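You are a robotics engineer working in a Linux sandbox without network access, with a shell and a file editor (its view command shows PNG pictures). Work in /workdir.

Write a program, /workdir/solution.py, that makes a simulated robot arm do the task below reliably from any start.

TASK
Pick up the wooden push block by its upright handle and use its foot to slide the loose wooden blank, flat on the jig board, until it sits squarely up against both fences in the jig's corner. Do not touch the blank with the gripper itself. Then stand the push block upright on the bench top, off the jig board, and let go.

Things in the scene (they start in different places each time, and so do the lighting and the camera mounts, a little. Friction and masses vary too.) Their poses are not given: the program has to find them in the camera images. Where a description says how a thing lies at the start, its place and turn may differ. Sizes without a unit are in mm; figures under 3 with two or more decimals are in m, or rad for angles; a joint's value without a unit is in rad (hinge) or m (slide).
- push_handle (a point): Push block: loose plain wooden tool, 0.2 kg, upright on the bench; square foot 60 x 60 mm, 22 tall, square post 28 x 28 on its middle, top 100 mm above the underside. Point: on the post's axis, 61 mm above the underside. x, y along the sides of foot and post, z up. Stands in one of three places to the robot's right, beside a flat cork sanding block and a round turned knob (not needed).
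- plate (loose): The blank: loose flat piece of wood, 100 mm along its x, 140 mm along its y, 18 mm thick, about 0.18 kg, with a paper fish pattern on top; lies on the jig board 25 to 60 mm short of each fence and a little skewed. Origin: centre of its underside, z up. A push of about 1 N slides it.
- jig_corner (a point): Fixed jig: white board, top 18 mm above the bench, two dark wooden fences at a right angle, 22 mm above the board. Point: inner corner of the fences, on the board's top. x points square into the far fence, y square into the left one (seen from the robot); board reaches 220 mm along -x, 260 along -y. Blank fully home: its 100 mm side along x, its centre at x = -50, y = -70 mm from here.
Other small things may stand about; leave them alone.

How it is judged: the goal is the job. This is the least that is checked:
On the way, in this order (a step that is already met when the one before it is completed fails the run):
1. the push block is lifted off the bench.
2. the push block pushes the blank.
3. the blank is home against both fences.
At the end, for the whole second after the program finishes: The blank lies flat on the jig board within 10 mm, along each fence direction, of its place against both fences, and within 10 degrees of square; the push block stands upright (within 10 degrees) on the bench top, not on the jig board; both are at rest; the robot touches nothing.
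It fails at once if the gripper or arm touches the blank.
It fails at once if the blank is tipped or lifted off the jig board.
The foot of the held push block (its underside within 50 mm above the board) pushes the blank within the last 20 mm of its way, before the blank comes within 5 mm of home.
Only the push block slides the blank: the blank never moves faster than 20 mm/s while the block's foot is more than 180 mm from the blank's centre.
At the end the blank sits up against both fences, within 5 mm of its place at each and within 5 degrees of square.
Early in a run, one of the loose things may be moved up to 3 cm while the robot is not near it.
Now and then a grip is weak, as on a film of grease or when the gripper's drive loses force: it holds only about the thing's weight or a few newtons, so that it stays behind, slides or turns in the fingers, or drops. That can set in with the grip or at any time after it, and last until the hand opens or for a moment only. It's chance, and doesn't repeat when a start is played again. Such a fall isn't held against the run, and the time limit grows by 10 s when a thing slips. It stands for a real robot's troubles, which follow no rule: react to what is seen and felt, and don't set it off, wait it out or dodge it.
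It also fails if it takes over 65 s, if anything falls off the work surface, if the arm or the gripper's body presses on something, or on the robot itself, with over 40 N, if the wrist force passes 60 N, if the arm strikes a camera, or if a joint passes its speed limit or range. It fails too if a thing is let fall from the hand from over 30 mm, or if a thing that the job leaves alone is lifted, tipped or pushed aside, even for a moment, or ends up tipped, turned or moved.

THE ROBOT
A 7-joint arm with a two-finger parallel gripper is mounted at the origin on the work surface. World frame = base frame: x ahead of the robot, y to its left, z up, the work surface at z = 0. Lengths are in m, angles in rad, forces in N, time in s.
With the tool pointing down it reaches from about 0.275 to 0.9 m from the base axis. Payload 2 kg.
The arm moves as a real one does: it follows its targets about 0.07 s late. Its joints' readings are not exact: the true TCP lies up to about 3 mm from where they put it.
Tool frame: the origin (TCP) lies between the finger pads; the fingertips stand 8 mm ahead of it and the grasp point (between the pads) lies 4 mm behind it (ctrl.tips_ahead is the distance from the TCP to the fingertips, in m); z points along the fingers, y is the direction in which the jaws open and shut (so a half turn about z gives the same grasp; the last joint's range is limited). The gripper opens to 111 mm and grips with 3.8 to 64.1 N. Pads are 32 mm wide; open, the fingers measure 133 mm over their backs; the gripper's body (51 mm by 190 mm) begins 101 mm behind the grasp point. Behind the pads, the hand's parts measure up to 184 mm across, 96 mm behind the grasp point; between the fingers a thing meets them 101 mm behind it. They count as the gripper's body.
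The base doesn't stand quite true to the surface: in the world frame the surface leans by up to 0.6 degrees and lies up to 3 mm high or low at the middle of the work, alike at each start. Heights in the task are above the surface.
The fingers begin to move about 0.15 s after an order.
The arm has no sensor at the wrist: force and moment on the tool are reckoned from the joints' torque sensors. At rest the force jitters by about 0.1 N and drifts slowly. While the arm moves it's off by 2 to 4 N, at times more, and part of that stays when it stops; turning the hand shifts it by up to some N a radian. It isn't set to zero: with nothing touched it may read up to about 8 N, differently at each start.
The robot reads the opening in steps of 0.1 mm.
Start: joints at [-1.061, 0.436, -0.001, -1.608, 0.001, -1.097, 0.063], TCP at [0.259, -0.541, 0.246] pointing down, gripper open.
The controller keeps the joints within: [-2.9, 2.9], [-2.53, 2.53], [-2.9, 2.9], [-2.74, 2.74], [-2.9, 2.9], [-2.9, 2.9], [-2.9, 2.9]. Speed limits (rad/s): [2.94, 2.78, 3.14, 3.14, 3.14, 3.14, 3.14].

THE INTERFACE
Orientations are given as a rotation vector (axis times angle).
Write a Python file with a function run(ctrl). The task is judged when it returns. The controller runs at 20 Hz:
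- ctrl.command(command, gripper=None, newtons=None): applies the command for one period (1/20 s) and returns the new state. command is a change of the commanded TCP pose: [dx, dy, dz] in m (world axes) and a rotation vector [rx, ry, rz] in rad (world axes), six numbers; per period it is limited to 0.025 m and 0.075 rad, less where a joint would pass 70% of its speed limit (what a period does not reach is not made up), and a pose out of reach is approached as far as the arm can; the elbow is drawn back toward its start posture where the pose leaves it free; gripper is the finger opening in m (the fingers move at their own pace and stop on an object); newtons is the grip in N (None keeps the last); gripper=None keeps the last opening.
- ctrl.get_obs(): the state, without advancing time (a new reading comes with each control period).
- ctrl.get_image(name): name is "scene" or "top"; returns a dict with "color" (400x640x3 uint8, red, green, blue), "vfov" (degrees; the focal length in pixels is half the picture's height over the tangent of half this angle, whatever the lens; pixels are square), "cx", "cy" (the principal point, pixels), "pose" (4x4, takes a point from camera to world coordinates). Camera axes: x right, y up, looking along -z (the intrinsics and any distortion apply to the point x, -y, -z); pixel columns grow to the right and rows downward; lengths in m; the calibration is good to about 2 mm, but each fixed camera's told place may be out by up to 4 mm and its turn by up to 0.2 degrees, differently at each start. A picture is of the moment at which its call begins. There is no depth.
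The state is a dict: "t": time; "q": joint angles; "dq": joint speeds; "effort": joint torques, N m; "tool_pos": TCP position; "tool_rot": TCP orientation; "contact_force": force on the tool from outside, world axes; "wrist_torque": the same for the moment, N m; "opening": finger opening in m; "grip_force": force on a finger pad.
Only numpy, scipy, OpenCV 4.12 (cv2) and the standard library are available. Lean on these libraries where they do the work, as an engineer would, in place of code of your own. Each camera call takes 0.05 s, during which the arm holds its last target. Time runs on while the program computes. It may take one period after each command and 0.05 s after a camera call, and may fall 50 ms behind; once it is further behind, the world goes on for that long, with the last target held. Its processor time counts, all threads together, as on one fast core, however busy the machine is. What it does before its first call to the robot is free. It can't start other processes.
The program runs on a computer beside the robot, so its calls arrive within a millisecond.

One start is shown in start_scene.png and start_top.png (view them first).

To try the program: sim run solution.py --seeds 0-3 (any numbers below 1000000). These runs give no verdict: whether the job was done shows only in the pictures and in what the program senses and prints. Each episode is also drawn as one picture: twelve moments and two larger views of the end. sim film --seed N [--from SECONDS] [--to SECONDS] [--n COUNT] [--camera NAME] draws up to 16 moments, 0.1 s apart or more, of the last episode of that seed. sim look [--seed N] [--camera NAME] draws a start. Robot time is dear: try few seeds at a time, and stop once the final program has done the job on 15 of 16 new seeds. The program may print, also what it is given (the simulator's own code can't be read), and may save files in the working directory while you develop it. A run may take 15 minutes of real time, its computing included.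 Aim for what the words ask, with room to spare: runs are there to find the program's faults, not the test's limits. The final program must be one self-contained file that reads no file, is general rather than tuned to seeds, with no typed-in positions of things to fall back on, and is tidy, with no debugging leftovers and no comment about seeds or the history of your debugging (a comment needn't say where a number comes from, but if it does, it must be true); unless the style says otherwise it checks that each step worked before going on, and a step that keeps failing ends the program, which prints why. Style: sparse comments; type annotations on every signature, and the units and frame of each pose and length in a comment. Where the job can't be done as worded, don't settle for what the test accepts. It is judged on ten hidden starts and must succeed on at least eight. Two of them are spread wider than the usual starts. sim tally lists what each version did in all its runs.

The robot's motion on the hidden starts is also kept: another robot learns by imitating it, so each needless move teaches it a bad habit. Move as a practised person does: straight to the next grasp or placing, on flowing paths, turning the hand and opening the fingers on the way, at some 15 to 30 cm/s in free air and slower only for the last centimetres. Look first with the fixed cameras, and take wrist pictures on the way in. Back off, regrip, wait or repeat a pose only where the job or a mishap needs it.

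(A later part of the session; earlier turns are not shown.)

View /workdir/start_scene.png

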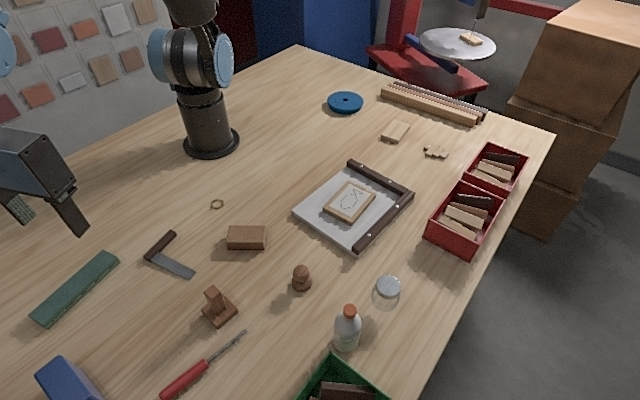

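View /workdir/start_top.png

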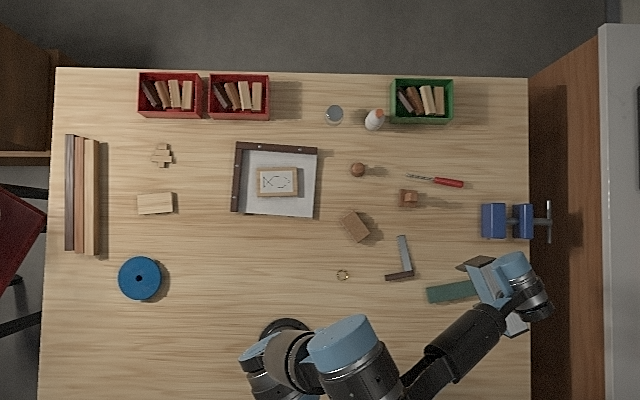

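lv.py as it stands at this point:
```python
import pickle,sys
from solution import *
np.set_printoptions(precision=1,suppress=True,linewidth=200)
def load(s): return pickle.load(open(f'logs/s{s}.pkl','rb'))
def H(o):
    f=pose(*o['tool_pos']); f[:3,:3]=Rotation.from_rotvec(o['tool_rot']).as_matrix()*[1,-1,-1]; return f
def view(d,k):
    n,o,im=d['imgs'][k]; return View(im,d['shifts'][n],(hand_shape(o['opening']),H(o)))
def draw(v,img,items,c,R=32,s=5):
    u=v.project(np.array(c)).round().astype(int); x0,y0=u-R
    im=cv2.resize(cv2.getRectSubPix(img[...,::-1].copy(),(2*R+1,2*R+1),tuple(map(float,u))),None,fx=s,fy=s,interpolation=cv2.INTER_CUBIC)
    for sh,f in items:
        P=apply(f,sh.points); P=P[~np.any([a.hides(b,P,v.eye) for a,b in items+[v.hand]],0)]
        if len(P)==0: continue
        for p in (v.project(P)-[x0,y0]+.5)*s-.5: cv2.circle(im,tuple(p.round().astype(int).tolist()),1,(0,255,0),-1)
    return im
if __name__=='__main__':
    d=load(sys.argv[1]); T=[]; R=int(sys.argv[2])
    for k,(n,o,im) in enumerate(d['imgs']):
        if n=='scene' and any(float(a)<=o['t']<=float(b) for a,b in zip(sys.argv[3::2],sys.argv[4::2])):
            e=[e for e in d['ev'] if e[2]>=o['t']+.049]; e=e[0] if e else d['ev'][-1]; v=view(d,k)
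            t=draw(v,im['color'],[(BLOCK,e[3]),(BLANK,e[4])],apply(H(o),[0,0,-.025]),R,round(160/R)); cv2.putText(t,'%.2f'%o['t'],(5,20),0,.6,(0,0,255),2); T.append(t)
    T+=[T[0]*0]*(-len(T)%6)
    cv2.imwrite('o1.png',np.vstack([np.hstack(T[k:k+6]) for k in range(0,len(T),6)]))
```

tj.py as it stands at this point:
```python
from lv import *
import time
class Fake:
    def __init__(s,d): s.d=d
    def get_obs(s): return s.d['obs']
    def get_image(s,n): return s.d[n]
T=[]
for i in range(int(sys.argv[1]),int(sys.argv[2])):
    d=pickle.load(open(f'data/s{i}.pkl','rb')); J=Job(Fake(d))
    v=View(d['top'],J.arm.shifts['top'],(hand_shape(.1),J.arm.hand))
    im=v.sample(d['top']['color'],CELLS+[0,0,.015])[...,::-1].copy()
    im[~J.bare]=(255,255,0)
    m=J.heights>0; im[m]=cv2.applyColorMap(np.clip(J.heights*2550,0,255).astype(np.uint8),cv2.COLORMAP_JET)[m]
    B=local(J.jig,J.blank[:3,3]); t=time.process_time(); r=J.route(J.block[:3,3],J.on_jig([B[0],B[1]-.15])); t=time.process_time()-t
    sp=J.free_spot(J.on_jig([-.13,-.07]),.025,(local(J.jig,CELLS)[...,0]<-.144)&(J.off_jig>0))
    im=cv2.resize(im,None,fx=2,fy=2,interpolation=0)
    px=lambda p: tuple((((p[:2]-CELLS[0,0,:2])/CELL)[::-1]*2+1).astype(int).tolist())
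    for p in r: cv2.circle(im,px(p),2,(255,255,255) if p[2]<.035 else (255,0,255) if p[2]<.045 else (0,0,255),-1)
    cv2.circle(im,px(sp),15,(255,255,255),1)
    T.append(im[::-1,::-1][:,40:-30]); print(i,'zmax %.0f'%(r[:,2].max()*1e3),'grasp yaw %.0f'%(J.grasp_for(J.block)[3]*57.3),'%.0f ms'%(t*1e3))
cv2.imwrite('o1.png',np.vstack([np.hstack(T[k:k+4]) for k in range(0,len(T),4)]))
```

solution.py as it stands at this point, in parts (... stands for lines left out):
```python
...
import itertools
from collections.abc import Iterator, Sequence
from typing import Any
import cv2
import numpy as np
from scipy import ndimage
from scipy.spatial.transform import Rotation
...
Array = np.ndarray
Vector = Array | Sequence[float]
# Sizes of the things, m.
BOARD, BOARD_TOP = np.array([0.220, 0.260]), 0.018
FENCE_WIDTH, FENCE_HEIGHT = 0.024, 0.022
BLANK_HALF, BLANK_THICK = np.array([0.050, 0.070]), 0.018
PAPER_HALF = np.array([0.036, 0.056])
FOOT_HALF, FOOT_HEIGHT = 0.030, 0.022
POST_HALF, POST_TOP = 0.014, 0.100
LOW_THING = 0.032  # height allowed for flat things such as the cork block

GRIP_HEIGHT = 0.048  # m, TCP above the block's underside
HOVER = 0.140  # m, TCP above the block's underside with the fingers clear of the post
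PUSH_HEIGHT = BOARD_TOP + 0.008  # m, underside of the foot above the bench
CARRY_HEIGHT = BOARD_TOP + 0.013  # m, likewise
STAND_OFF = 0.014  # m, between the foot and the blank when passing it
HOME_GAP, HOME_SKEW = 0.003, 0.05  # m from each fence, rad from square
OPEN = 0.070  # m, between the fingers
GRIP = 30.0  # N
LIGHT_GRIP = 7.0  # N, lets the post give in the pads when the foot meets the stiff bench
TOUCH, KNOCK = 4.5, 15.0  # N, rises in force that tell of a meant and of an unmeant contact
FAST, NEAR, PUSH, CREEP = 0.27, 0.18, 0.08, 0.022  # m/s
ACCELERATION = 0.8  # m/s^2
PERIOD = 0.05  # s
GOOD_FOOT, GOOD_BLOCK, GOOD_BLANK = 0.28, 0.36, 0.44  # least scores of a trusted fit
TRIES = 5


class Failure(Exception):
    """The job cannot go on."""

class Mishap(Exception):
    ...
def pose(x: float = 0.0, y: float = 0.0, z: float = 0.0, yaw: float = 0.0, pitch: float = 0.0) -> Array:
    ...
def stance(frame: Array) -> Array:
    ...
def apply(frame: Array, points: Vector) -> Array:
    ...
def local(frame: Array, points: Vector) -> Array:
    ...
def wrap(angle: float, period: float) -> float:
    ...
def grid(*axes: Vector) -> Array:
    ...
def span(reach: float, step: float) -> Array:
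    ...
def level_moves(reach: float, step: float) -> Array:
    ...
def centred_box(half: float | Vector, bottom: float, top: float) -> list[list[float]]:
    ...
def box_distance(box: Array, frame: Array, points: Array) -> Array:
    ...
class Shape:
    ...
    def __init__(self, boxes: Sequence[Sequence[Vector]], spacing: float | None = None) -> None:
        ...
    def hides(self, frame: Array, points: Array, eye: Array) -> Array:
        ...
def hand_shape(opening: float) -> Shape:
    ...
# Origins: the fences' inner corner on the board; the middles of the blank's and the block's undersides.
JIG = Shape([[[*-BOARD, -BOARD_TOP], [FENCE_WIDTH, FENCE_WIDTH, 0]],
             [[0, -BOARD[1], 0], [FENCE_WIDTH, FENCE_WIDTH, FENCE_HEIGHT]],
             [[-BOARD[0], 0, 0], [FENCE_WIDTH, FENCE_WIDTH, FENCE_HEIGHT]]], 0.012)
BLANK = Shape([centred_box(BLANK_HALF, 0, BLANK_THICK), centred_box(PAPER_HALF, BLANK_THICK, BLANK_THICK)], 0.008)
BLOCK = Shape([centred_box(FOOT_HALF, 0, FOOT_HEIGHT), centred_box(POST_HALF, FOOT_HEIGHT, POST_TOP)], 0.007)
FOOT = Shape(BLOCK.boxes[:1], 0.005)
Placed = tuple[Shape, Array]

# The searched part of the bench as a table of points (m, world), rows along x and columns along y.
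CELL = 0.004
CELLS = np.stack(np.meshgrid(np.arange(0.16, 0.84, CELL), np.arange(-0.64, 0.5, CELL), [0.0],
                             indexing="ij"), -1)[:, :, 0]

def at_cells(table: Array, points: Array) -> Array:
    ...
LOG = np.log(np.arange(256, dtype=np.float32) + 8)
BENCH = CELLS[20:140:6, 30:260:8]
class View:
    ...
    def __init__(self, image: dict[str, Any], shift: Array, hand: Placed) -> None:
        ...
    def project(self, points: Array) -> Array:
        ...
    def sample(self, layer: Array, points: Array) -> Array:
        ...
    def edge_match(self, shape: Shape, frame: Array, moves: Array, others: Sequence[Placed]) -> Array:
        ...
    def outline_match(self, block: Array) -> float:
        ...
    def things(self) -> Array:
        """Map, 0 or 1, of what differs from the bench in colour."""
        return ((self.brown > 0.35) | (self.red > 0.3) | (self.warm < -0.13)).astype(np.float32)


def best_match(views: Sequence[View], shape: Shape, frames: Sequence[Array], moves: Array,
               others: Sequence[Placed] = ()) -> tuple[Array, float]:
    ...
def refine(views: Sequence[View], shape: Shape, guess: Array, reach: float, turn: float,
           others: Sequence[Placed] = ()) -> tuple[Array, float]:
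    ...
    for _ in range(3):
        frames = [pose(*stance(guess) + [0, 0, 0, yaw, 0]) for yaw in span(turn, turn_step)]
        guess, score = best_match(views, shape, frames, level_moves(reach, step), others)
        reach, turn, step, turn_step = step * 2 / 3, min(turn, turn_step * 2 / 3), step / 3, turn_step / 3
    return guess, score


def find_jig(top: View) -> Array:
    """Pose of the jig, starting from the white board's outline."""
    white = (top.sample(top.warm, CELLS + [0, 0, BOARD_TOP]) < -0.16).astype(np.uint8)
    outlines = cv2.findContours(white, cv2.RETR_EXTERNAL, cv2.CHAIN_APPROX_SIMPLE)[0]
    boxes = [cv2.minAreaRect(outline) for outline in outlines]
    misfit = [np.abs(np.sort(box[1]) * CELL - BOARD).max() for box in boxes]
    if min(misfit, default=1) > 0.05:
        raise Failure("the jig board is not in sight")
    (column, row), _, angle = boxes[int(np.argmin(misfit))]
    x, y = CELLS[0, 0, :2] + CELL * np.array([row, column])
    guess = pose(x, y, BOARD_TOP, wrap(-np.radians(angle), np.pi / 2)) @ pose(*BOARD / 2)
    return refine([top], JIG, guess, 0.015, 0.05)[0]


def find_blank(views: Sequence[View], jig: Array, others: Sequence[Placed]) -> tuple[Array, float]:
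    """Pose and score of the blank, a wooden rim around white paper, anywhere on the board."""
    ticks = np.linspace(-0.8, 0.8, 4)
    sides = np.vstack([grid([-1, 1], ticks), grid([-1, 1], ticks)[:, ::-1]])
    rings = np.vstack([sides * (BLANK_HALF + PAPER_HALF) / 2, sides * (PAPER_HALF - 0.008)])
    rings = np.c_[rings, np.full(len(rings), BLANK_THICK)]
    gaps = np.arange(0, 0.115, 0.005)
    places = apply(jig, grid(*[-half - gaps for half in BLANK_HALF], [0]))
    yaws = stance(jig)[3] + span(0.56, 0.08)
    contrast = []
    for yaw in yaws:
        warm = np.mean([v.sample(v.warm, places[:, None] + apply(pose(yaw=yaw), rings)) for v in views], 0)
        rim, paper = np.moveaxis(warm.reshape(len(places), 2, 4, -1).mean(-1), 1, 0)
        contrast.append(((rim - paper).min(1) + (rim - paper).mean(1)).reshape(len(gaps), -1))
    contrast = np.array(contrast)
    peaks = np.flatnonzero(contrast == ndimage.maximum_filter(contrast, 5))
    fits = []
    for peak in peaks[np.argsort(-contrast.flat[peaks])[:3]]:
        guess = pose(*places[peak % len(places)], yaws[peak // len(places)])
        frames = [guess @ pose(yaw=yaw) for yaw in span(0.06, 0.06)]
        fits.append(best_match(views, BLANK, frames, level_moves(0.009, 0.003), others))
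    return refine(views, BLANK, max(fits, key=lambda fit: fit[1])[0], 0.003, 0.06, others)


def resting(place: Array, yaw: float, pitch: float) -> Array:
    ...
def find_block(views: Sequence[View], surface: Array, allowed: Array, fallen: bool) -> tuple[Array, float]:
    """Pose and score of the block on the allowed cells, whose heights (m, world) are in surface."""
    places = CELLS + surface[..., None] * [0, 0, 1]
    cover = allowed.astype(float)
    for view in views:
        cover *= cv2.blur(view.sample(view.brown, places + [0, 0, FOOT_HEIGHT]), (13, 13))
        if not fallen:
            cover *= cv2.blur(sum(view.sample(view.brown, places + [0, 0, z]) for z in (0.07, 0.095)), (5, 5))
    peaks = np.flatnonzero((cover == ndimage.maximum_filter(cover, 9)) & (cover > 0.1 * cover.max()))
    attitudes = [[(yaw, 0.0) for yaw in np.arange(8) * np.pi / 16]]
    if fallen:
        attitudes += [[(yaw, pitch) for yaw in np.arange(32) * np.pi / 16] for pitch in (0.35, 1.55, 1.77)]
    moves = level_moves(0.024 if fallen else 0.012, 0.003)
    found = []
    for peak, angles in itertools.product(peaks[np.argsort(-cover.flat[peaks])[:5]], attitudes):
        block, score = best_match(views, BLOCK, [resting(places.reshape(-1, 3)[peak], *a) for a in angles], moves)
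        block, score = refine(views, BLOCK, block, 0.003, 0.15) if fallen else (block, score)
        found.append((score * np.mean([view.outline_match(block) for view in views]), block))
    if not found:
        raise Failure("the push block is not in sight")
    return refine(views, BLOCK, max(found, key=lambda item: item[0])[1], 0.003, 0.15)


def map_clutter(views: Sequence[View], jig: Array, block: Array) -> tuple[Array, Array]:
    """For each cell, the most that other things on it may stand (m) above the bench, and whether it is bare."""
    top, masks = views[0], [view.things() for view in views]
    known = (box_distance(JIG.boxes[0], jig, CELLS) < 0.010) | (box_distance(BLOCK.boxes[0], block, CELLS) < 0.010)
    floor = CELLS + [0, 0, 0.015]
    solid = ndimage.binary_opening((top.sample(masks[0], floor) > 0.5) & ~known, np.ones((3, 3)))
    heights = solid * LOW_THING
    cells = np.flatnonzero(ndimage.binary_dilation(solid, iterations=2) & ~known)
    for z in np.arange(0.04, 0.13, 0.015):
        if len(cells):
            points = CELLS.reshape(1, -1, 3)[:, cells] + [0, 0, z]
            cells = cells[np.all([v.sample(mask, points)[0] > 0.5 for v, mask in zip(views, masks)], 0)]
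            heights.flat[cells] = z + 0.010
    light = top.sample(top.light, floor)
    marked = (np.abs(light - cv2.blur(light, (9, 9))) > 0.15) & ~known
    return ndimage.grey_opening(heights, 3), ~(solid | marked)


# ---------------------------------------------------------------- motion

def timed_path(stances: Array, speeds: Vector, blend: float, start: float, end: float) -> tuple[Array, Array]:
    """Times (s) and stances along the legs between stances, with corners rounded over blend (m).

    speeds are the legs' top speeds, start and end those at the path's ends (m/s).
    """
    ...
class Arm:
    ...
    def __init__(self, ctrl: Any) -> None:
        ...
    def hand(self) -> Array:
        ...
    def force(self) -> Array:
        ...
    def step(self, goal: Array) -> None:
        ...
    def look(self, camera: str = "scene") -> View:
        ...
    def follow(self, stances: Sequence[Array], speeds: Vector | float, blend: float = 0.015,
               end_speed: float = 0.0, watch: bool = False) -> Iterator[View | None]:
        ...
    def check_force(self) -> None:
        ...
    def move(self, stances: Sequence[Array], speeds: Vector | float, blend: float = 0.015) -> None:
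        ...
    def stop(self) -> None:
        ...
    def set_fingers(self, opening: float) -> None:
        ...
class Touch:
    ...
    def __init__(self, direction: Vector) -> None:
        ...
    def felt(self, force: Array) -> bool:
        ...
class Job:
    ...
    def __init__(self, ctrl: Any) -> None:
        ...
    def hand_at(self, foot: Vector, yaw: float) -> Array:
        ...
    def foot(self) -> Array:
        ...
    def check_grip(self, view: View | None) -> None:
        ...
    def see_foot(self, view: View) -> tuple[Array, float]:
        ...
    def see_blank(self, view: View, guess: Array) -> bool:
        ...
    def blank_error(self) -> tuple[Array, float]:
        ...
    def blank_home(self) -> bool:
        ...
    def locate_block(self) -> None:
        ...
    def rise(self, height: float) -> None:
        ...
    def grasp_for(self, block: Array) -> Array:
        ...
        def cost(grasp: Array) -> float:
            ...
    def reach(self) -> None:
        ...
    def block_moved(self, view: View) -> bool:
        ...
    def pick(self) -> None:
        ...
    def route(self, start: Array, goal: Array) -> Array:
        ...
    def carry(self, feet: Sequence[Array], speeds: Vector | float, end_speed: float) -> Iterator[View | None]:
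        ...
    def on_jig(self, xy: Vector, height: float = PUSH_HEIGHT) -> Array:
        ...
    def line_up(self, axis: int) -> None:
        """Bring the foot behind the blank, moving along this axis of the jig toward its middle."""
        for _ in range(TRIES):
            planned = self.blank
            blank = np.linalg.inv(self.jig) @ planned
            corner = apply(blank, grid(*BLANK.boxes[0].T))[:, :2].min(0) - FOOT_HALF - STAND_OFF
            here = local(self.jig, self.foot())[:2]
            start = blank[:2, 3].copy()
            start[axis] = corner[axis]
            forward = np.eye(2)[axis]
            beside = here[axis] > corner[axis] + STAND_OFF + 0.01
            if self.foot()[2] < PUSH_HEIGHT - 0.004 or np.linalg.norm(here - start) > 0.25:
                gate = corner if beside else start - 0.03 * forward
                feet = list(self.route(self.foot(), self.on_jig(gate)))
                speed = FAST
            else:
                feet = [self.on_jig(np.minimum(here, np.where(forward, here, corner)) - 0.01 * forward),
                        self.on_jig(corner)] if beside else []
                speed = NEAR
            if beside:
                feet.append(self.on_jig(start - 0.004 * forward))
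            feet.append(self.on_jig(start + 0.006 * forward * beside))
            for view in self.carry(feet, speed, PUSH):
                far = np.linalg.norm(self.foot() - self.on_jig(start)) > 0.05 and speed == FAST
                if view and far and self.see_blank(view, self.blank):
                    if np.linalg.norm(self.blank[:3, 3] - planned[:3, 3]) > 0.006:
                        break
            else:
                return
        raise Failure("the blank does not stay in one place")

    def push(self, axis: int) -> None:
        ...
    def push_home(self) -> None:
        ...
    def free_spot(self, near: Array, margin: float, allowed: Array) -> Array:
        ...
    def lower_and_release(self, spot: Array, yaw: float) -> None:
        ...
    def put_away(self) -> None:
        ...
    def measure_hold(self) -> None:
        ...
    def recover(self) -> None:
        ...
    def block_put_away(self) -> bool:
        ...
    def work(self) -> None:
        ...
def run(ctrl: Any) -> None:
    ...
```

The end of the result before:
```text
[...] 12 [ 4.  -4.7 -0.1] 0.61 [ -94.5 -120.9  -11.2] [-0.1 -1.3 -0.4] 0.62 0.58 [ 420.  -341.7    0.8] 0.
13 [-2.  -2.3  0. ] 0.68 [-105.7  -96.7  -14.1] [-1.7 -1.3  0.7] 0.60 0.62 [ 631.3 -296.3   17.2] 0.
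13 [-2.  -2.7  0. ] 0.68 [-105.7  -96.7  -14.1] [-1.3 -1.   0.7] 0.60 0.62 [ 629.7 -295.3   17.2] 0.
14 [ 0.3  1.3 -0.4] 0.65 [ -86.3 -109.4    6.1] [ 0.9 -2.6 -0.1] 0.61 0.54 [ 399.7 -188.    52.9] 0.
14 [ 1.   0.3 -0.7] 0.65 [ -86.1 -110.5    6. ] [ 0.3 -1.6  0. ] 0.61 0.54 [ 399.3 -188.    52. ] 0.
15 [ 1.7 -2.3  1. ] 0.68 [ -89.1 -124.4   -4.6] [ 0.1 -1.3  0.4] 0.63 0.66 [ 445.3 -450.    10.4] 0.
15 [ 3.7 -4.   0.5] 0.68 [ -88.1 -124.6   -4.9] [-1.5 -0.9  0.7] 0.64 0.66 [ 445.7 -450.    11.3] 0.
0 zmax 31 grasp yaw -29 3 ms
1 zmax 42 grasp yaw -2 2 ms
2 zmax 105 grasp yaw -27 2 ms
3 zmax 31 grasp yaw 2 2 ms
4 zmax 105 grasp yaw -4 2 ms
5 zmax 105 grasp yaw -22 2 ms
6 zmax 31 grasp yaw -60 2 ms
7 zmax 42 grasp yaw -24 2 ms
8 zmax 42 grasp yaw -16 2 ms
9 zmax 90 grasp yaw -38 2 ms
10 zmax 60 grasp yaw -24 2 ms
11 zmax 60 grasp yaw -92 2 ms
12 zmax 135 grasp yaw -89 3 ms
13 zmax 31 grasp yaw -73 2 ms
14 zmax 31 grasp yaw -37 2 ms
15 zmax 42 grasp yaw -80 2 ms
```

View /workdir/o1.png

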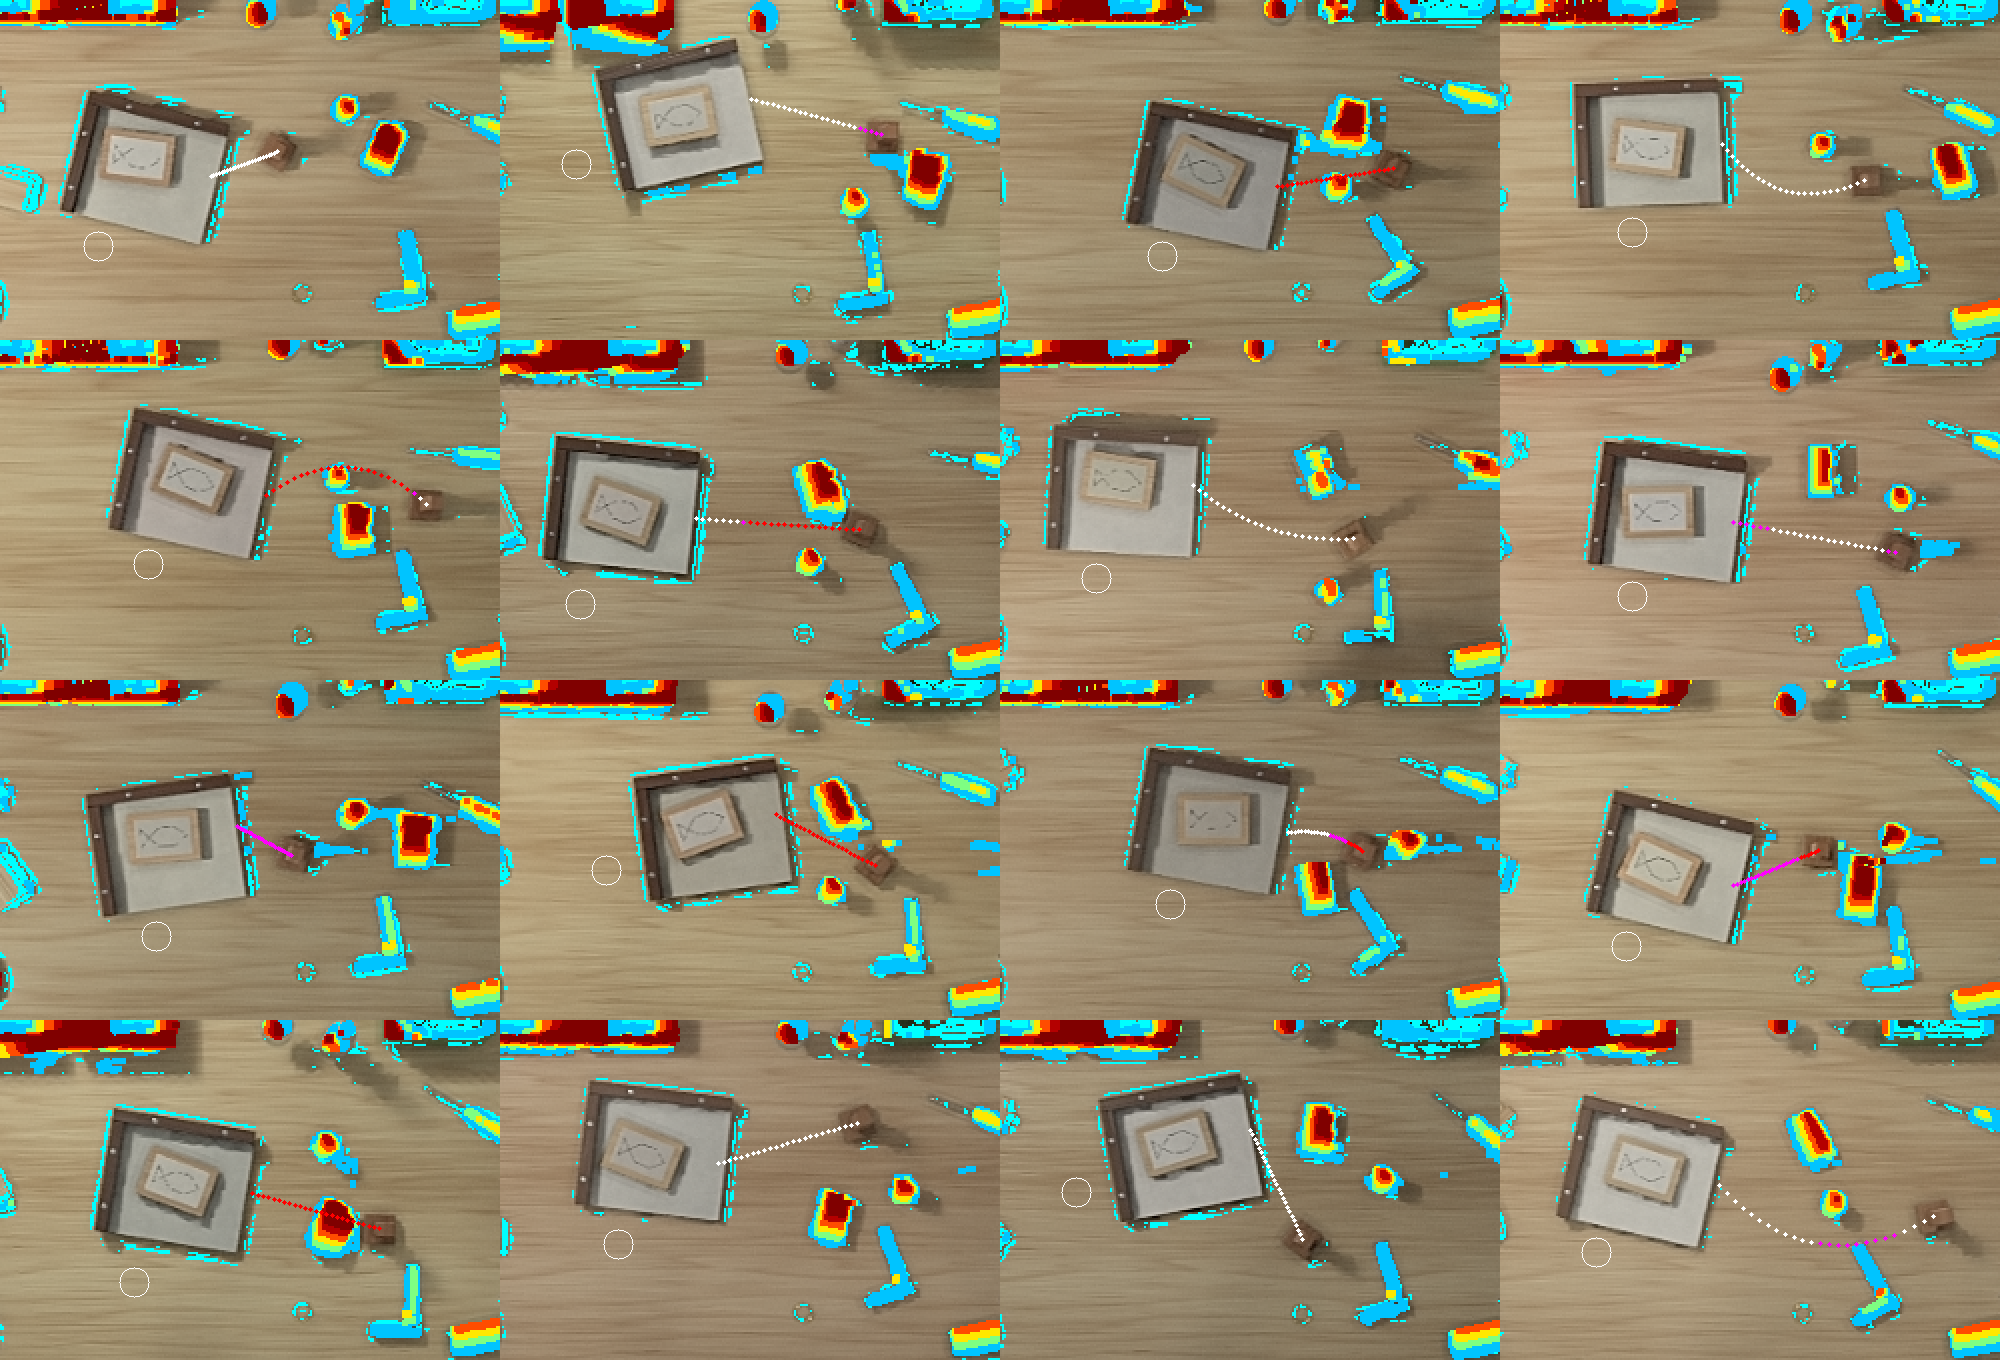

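```bash
cd /workdir; cat > tc.py <<'E'
from lv import *
from scipy.optimize import minimize
class Fake:
    def __init__(s,d): s.d=d
    def get_obs(s): return s.d['obs']
    def get_image(s,n): return s.d[n]
T=[]
for i in (0,1,3,4,9,13):
    d=pickle.load(open(f'data/s{i}.pkl','rb')); J=Job(Fake(d))
    V=[View(d[n],J.arm.shifts[n],(hand_shape(.1),J.arm.hand)) for n in ('top','scene')]
    ok=(CELLS[...,0]>.35)&(CELLS[...,0]<.68)&(CELLS[...,1]<0)&(CELLS[...,1]>-.52)&(J.off_jig>.02)&(box_distance(BLOCK.boxes[0],J.block,CELLS)>.005)
    b=V[0].sample(V[0].brown,CELLS+[0,0,.025])*ok
    c=CELLS.reshape(-1,3)[cv2.blur(b,(19,19)).argmax()]
    best=[]
    for hx,hy,h in itertools.product((.028,.03,.033),(.045,.048,.05),(.025,.03,.035)):
        S=Shape([centred_box([hx,hy],0,h)],.008); f,_=best_match(V,S,[pose(*c,a) for a in np.arange(16)*np.pi/16],level_moves(.012,.003)); f,s=refine(V,S,f,.003,.1); best.append((round(s,3),hx,hy,h,f))
    best.sort(key=lambda x:-x[0]); print(i,[x[:4] for x in best[:3]])
    b=b*(np.linalg.norm(CELLS-c,axis=-1)>.06)*(V[1].sample(V[1].brown,CELLS+[0,0,.04])>.5)
    k=CELLS.reshape(-1,3)[cv2.GaussianBlur(b.astype(np.float32),(0,0),4).argmax()]
    im=draw(V[1],d['scene']['color'],[],k+[0,0,.03],25,6); u=V[1].project(k+[0,0,.03]).round()-25
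    for z,r in ((0,.025),(.06,.015),(.07,.001)):
        a=np.linspace(0,6.28,20)
        for p in (V[1].project(k+np.c_[r*np.cos(a),r*np.sin(a),a*0+z])-u+.5)*6: cv2.circle(im,tuple(p.astype(int).tolist()),1,(0,255,0),-1)
    T.append(im)
cv2.imwrite('o1.png',np.hstack(T))
E
python3 tc.py
```

View /workdir/o1.png

```text
0 [(0.468, 0.033, 0.05, 0.025), (0.464, 0.028, 0.05, 0.025), (0.458, 0.028, 0.05, 0.03)]
1 [(0.607, 0.028, 0.05, 0.035), (0.593, 0.028, 0.045, 0.035), (0.591, 0.028, 0.048, 0.035)]
3 [(0.602, 0.03, 0.05, 0.03), (0.6, 0.03, 0.05, 0.035), (0.585, 0.03, 0.048, 0.035)]
4 [(0.571, 0.028, 0.048, 0.03), (0.571, 0.028, 0.05, 0.03), (0.55, 0.028, 0.048, 0.035)]
9 [(0.56, 0.03, 0.05, 0.035), (0.552, 0.03, 0.05, 0.03), (0.551, 0.03, 0.048, 0.035)]
13 [(0.523, 0.03, 0.05, 0.035), (0.514, 0.028, 0.05, 0.035), (0.511, 0.028, 0.048, 0.035)]
```

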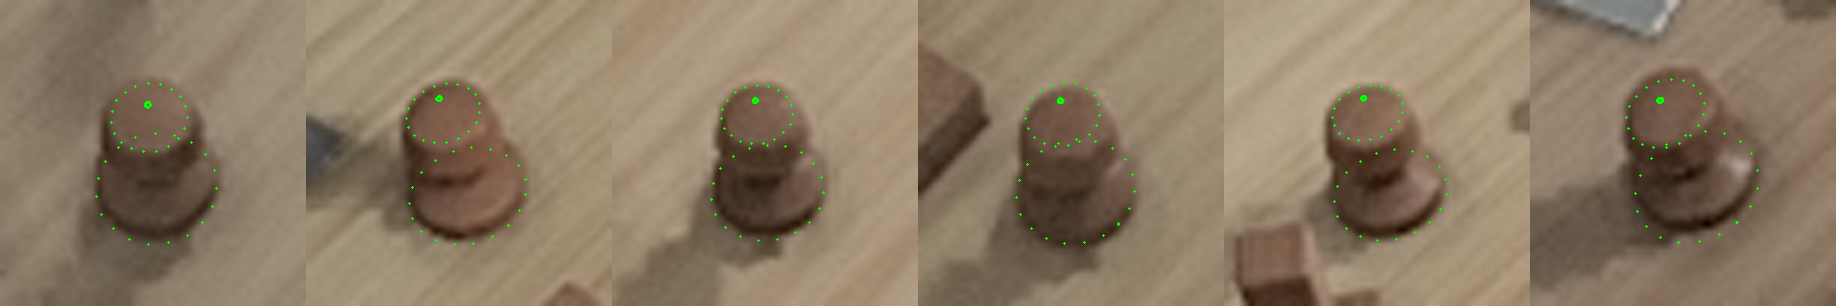

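```bash
cd /workdir; python3 - <<'E'
s=open('solution.py').read()
def rep(a,b):
    global s
    assert s.count(a)==1,(s.count(a),a); s=s.replace(a,b)
rep("LOW_THING = 0.032  # height allowed for flat things such as the cork block","CORK_HALF, CORK_TOP = np.array([0.030, 0.050]), 0.033\nKNOB_TOP = 0.063")
rep("Placed = tuple","CORK = Shape([centred_box(CORK_HALF, 0, CORK_TOP)], 0.010)\nPlaced = tuple")
rep("(self.brown > 0.35)","(self.brown > 0.5)")
rep("STAND_OFF = 0.014","STAND_OFF = 0.012")
a=s.index("def map_clutter"); b=s.index("# ---------------------------------------------------------------- motion")
s=s[:a]+'''def find_cork(views: Sequence[View], allowed: Array) -> tuple[Array, float]:
    """Pose and score of the cork block on the allowed cells."""
    brown = np.prod([np.sqrt(view.sample(view.brown, CELLS + [0, 0, CORK_TOP])) for view in views], 0)
    cover = cv2.blur(brown * allowed, (19, 19))
    yaws = np.arange(16) * np.pi / 16
    return max((best_match(views, CORK, [pose(*CELLS.reshape(-1, 3)[peak], yaw) for yaw in yaws],
                           level_moves(0.016, 0.004)) for peak in strongest_peaks(cover, 15, 2)),
               key=lambda fit: fit[1])


def map_clutter(views: Sequence[View], jig: Array, block: Array) -> tuple[Array, Array]:
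    """For each cell, the most that other things on it may stand (m) above the bench, and whether it is bare."""
    top, masks = views[0], [view.things() for view in views]
    known = (box_distance(JIG.boxes[0], jig, CELLS) < 0.016) | (box_distance(BLOCK.boxes[0], block, CELLS) < 0.010)
    floor = CELLS + [0, 0, 0.015]
    solid = ndimage.binary_opening((top.sample(masks[0], floor) > 0.5) & ~known, np.ones((3, 3)))
    heights = solid * CORK_TOP
    # A thing can be no taller than both cameras show it to be.
    standing = ndimage.binary_dilation(solid, iterations=2) & ~known
    for z in np.arange(0.04, 0.13, 0.015):
        for view, mask in zip(views, masks):
            standing[standing] = view.sample(mask, np.r_[CELLS[standing], floor[0, :1]][None] + [0, 0, z])[0, :-1] > 0.5
        heights[standing] = z + 0.010
    heights = ndimage.grey_opening(heights, 3)
    beside_block = np.linalg.norm(CELLS - block[:3, 3], axis=-1) < 0.3
    cork, score = find_cork(views, ~known & beside_block)
    if score > GOOD_CORK:
        off_cork = box_distance(CORK.boxes[0], cork, CELLS)
        heights[off_cork < 0.012] = 0
        heights[off_cork < CELL] = CORK_TOP
    wooden = ndimage.binary_dilation(top.sample(top.brown, floor) > 0.5, iterations=3)
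    heights[wooden] = np.minimum(heights[wooden], KNOB_TOP)
    heights = np.maximum(heights, ndimage.grey_dilation(heights * (heights > CORK_TOP), 3))
    light = top.sample(top.light, floor)
    marked = (np.abs(light - cv2.blur(light, (9, 9))) > 0.15) & ~known
    return heights, ~(solid | marked | (heights > 0))


'''.replace('''    standing = ndimage.binary_dilation(solid, iterations=2) & ~known
    for z in np.arange(0.04, 0.13, 0.015):
        for view, mask in zip(views, masks):
            standing[standing] = view.sample(mask, np.r_[CELLS[standing], floor[0, :1]][None] + [0, 0, z])[0, :-1] > 0.5
''','''    standing = ndimage.binary_dilation(solid, iterations=2) & ~known
    for z in np.arange(0.04, 0.13, 0.015):
        for view, mask in zip(views, masks):
            standing &= view.sample(mask, CELLS + [0, 0, z]) > 0.5
''')+s[b:]
rep("def find_jig(",'''def strongest_peaks(table: Array, width: int, count: int) -> Array:
    """Flat indices of a table's highest local maxima."""
    peaks = np.flatnonzero(table == ndimage.maximum_filter(table, width))
    return peaks[np.argsort(-table.flat[peaks])[:count]]


def find_jig(''')
rep("""    contrast = np.array(contrast)
    peaks = np.flatnonzero(contrast == ndimage.maximum_filter(contrast, 5))
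""","")
rep("peaks[np.argsort(-contrast.flat[peaks])[:3]]","strongest_peaks(np.array(contrast), 5, 3)")
rep("    peaks = np.flatnonzero((cover == ndimage.maximum_filter(cover, 9)) & (cover > 0.1 * cover.max()))\n","")
rep("peaks[np.argsort(-cover.flat[peaks])[:5]]","strongest_peaks(cover, 9, 5)")
rep("""    if not found:
        raise Failure("the push block is not in sight")
""","")
rep("GOOD_FOOT, GOOD_BLOCK, GOOD_BLANK = 0.28, 0.36, 0.44","GOOD_FOOT, GOOD_BLOCK, GOOD_CORK, GOOD_BLANK = 0.28, 0.36, 0.38, 0.44")
rep("""                speed = FAST
""","""                if feet[-1][2] > CARRY_HEIGHT + 0.003 and not beside:
                    feet.append(self.on_jig(start, feet[-1][2]))
                speed = FAST
""")
open('solution.py','w').write(s)
E
sed -i 's/^    d=pickle.load(open(f.data\/s{i}.pkl.,.rb.)); J=Job(Fake(d))/    d=pickle.load(open(f"data\/s{i}.pkl","rb")); t0=time.process_time(); J=Job(Fake(d)); print("%.2fs"%(time.process_time()-t0),end=" ")/; s/^T=\[\]/T=[]\nimport solution\n_f=solution.find_cork\ndef fc(*a):\n    r=_f(*a); print("cork %.2f"%r[1],end=" "); return r\nsolution.find_cork=fc/' tj.py; python3 tj.py 0 16
```

View /workdir/o1.png

```text
cork 0.39 0.27s 0 zmax 31 grasp yaw -29 2 ms
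cork 0.54 0.18s 1 zmax 43 grasp yaw -2 2 ms
cork 0.50 0.18s 2 zmax 73 grasp yaw -27 2 ms
cork 0.48 0.18s 3 zmax 31 grasp yaw 2 2 ms
cork 0.46 0.18s 4 zmax 43 grasp yaw -4 2 ms
cork 0.47 0.18s 5 zmax 73 grasp yaw -22 2 ms
cork 0.49 0.18s 6 zmax 31 grasp yaw -60 2 ms
cork 0.53 0.18s 7 zmax 31 grasp yaw -24 2 ms
cork 0.41 0.18s 8 zmax 43 grasp yaw -16 2 ms
cork 0.54 0.18s 9 zmax 60 grasp yaw -38 2 ms
cork 0.45 0.17s 10 zmax 43 grasp yaw -24 2 ms
cork 0.47 0.17s 11 zmax 60 grasp yaw -92 2 ms
cork 0.44 0.17s 12 zmax 73 grasp yaw 1 2 ms
cork 0.48 0.18s 13 zmax 31 grasp yaw -73 2 ms
cork 0.48 0.17s 14 zmax 31 grasp yaw -37 2 ms
cork 0.40 0.18s 15 zmax 43 grasp yaw -80 2 ms
```

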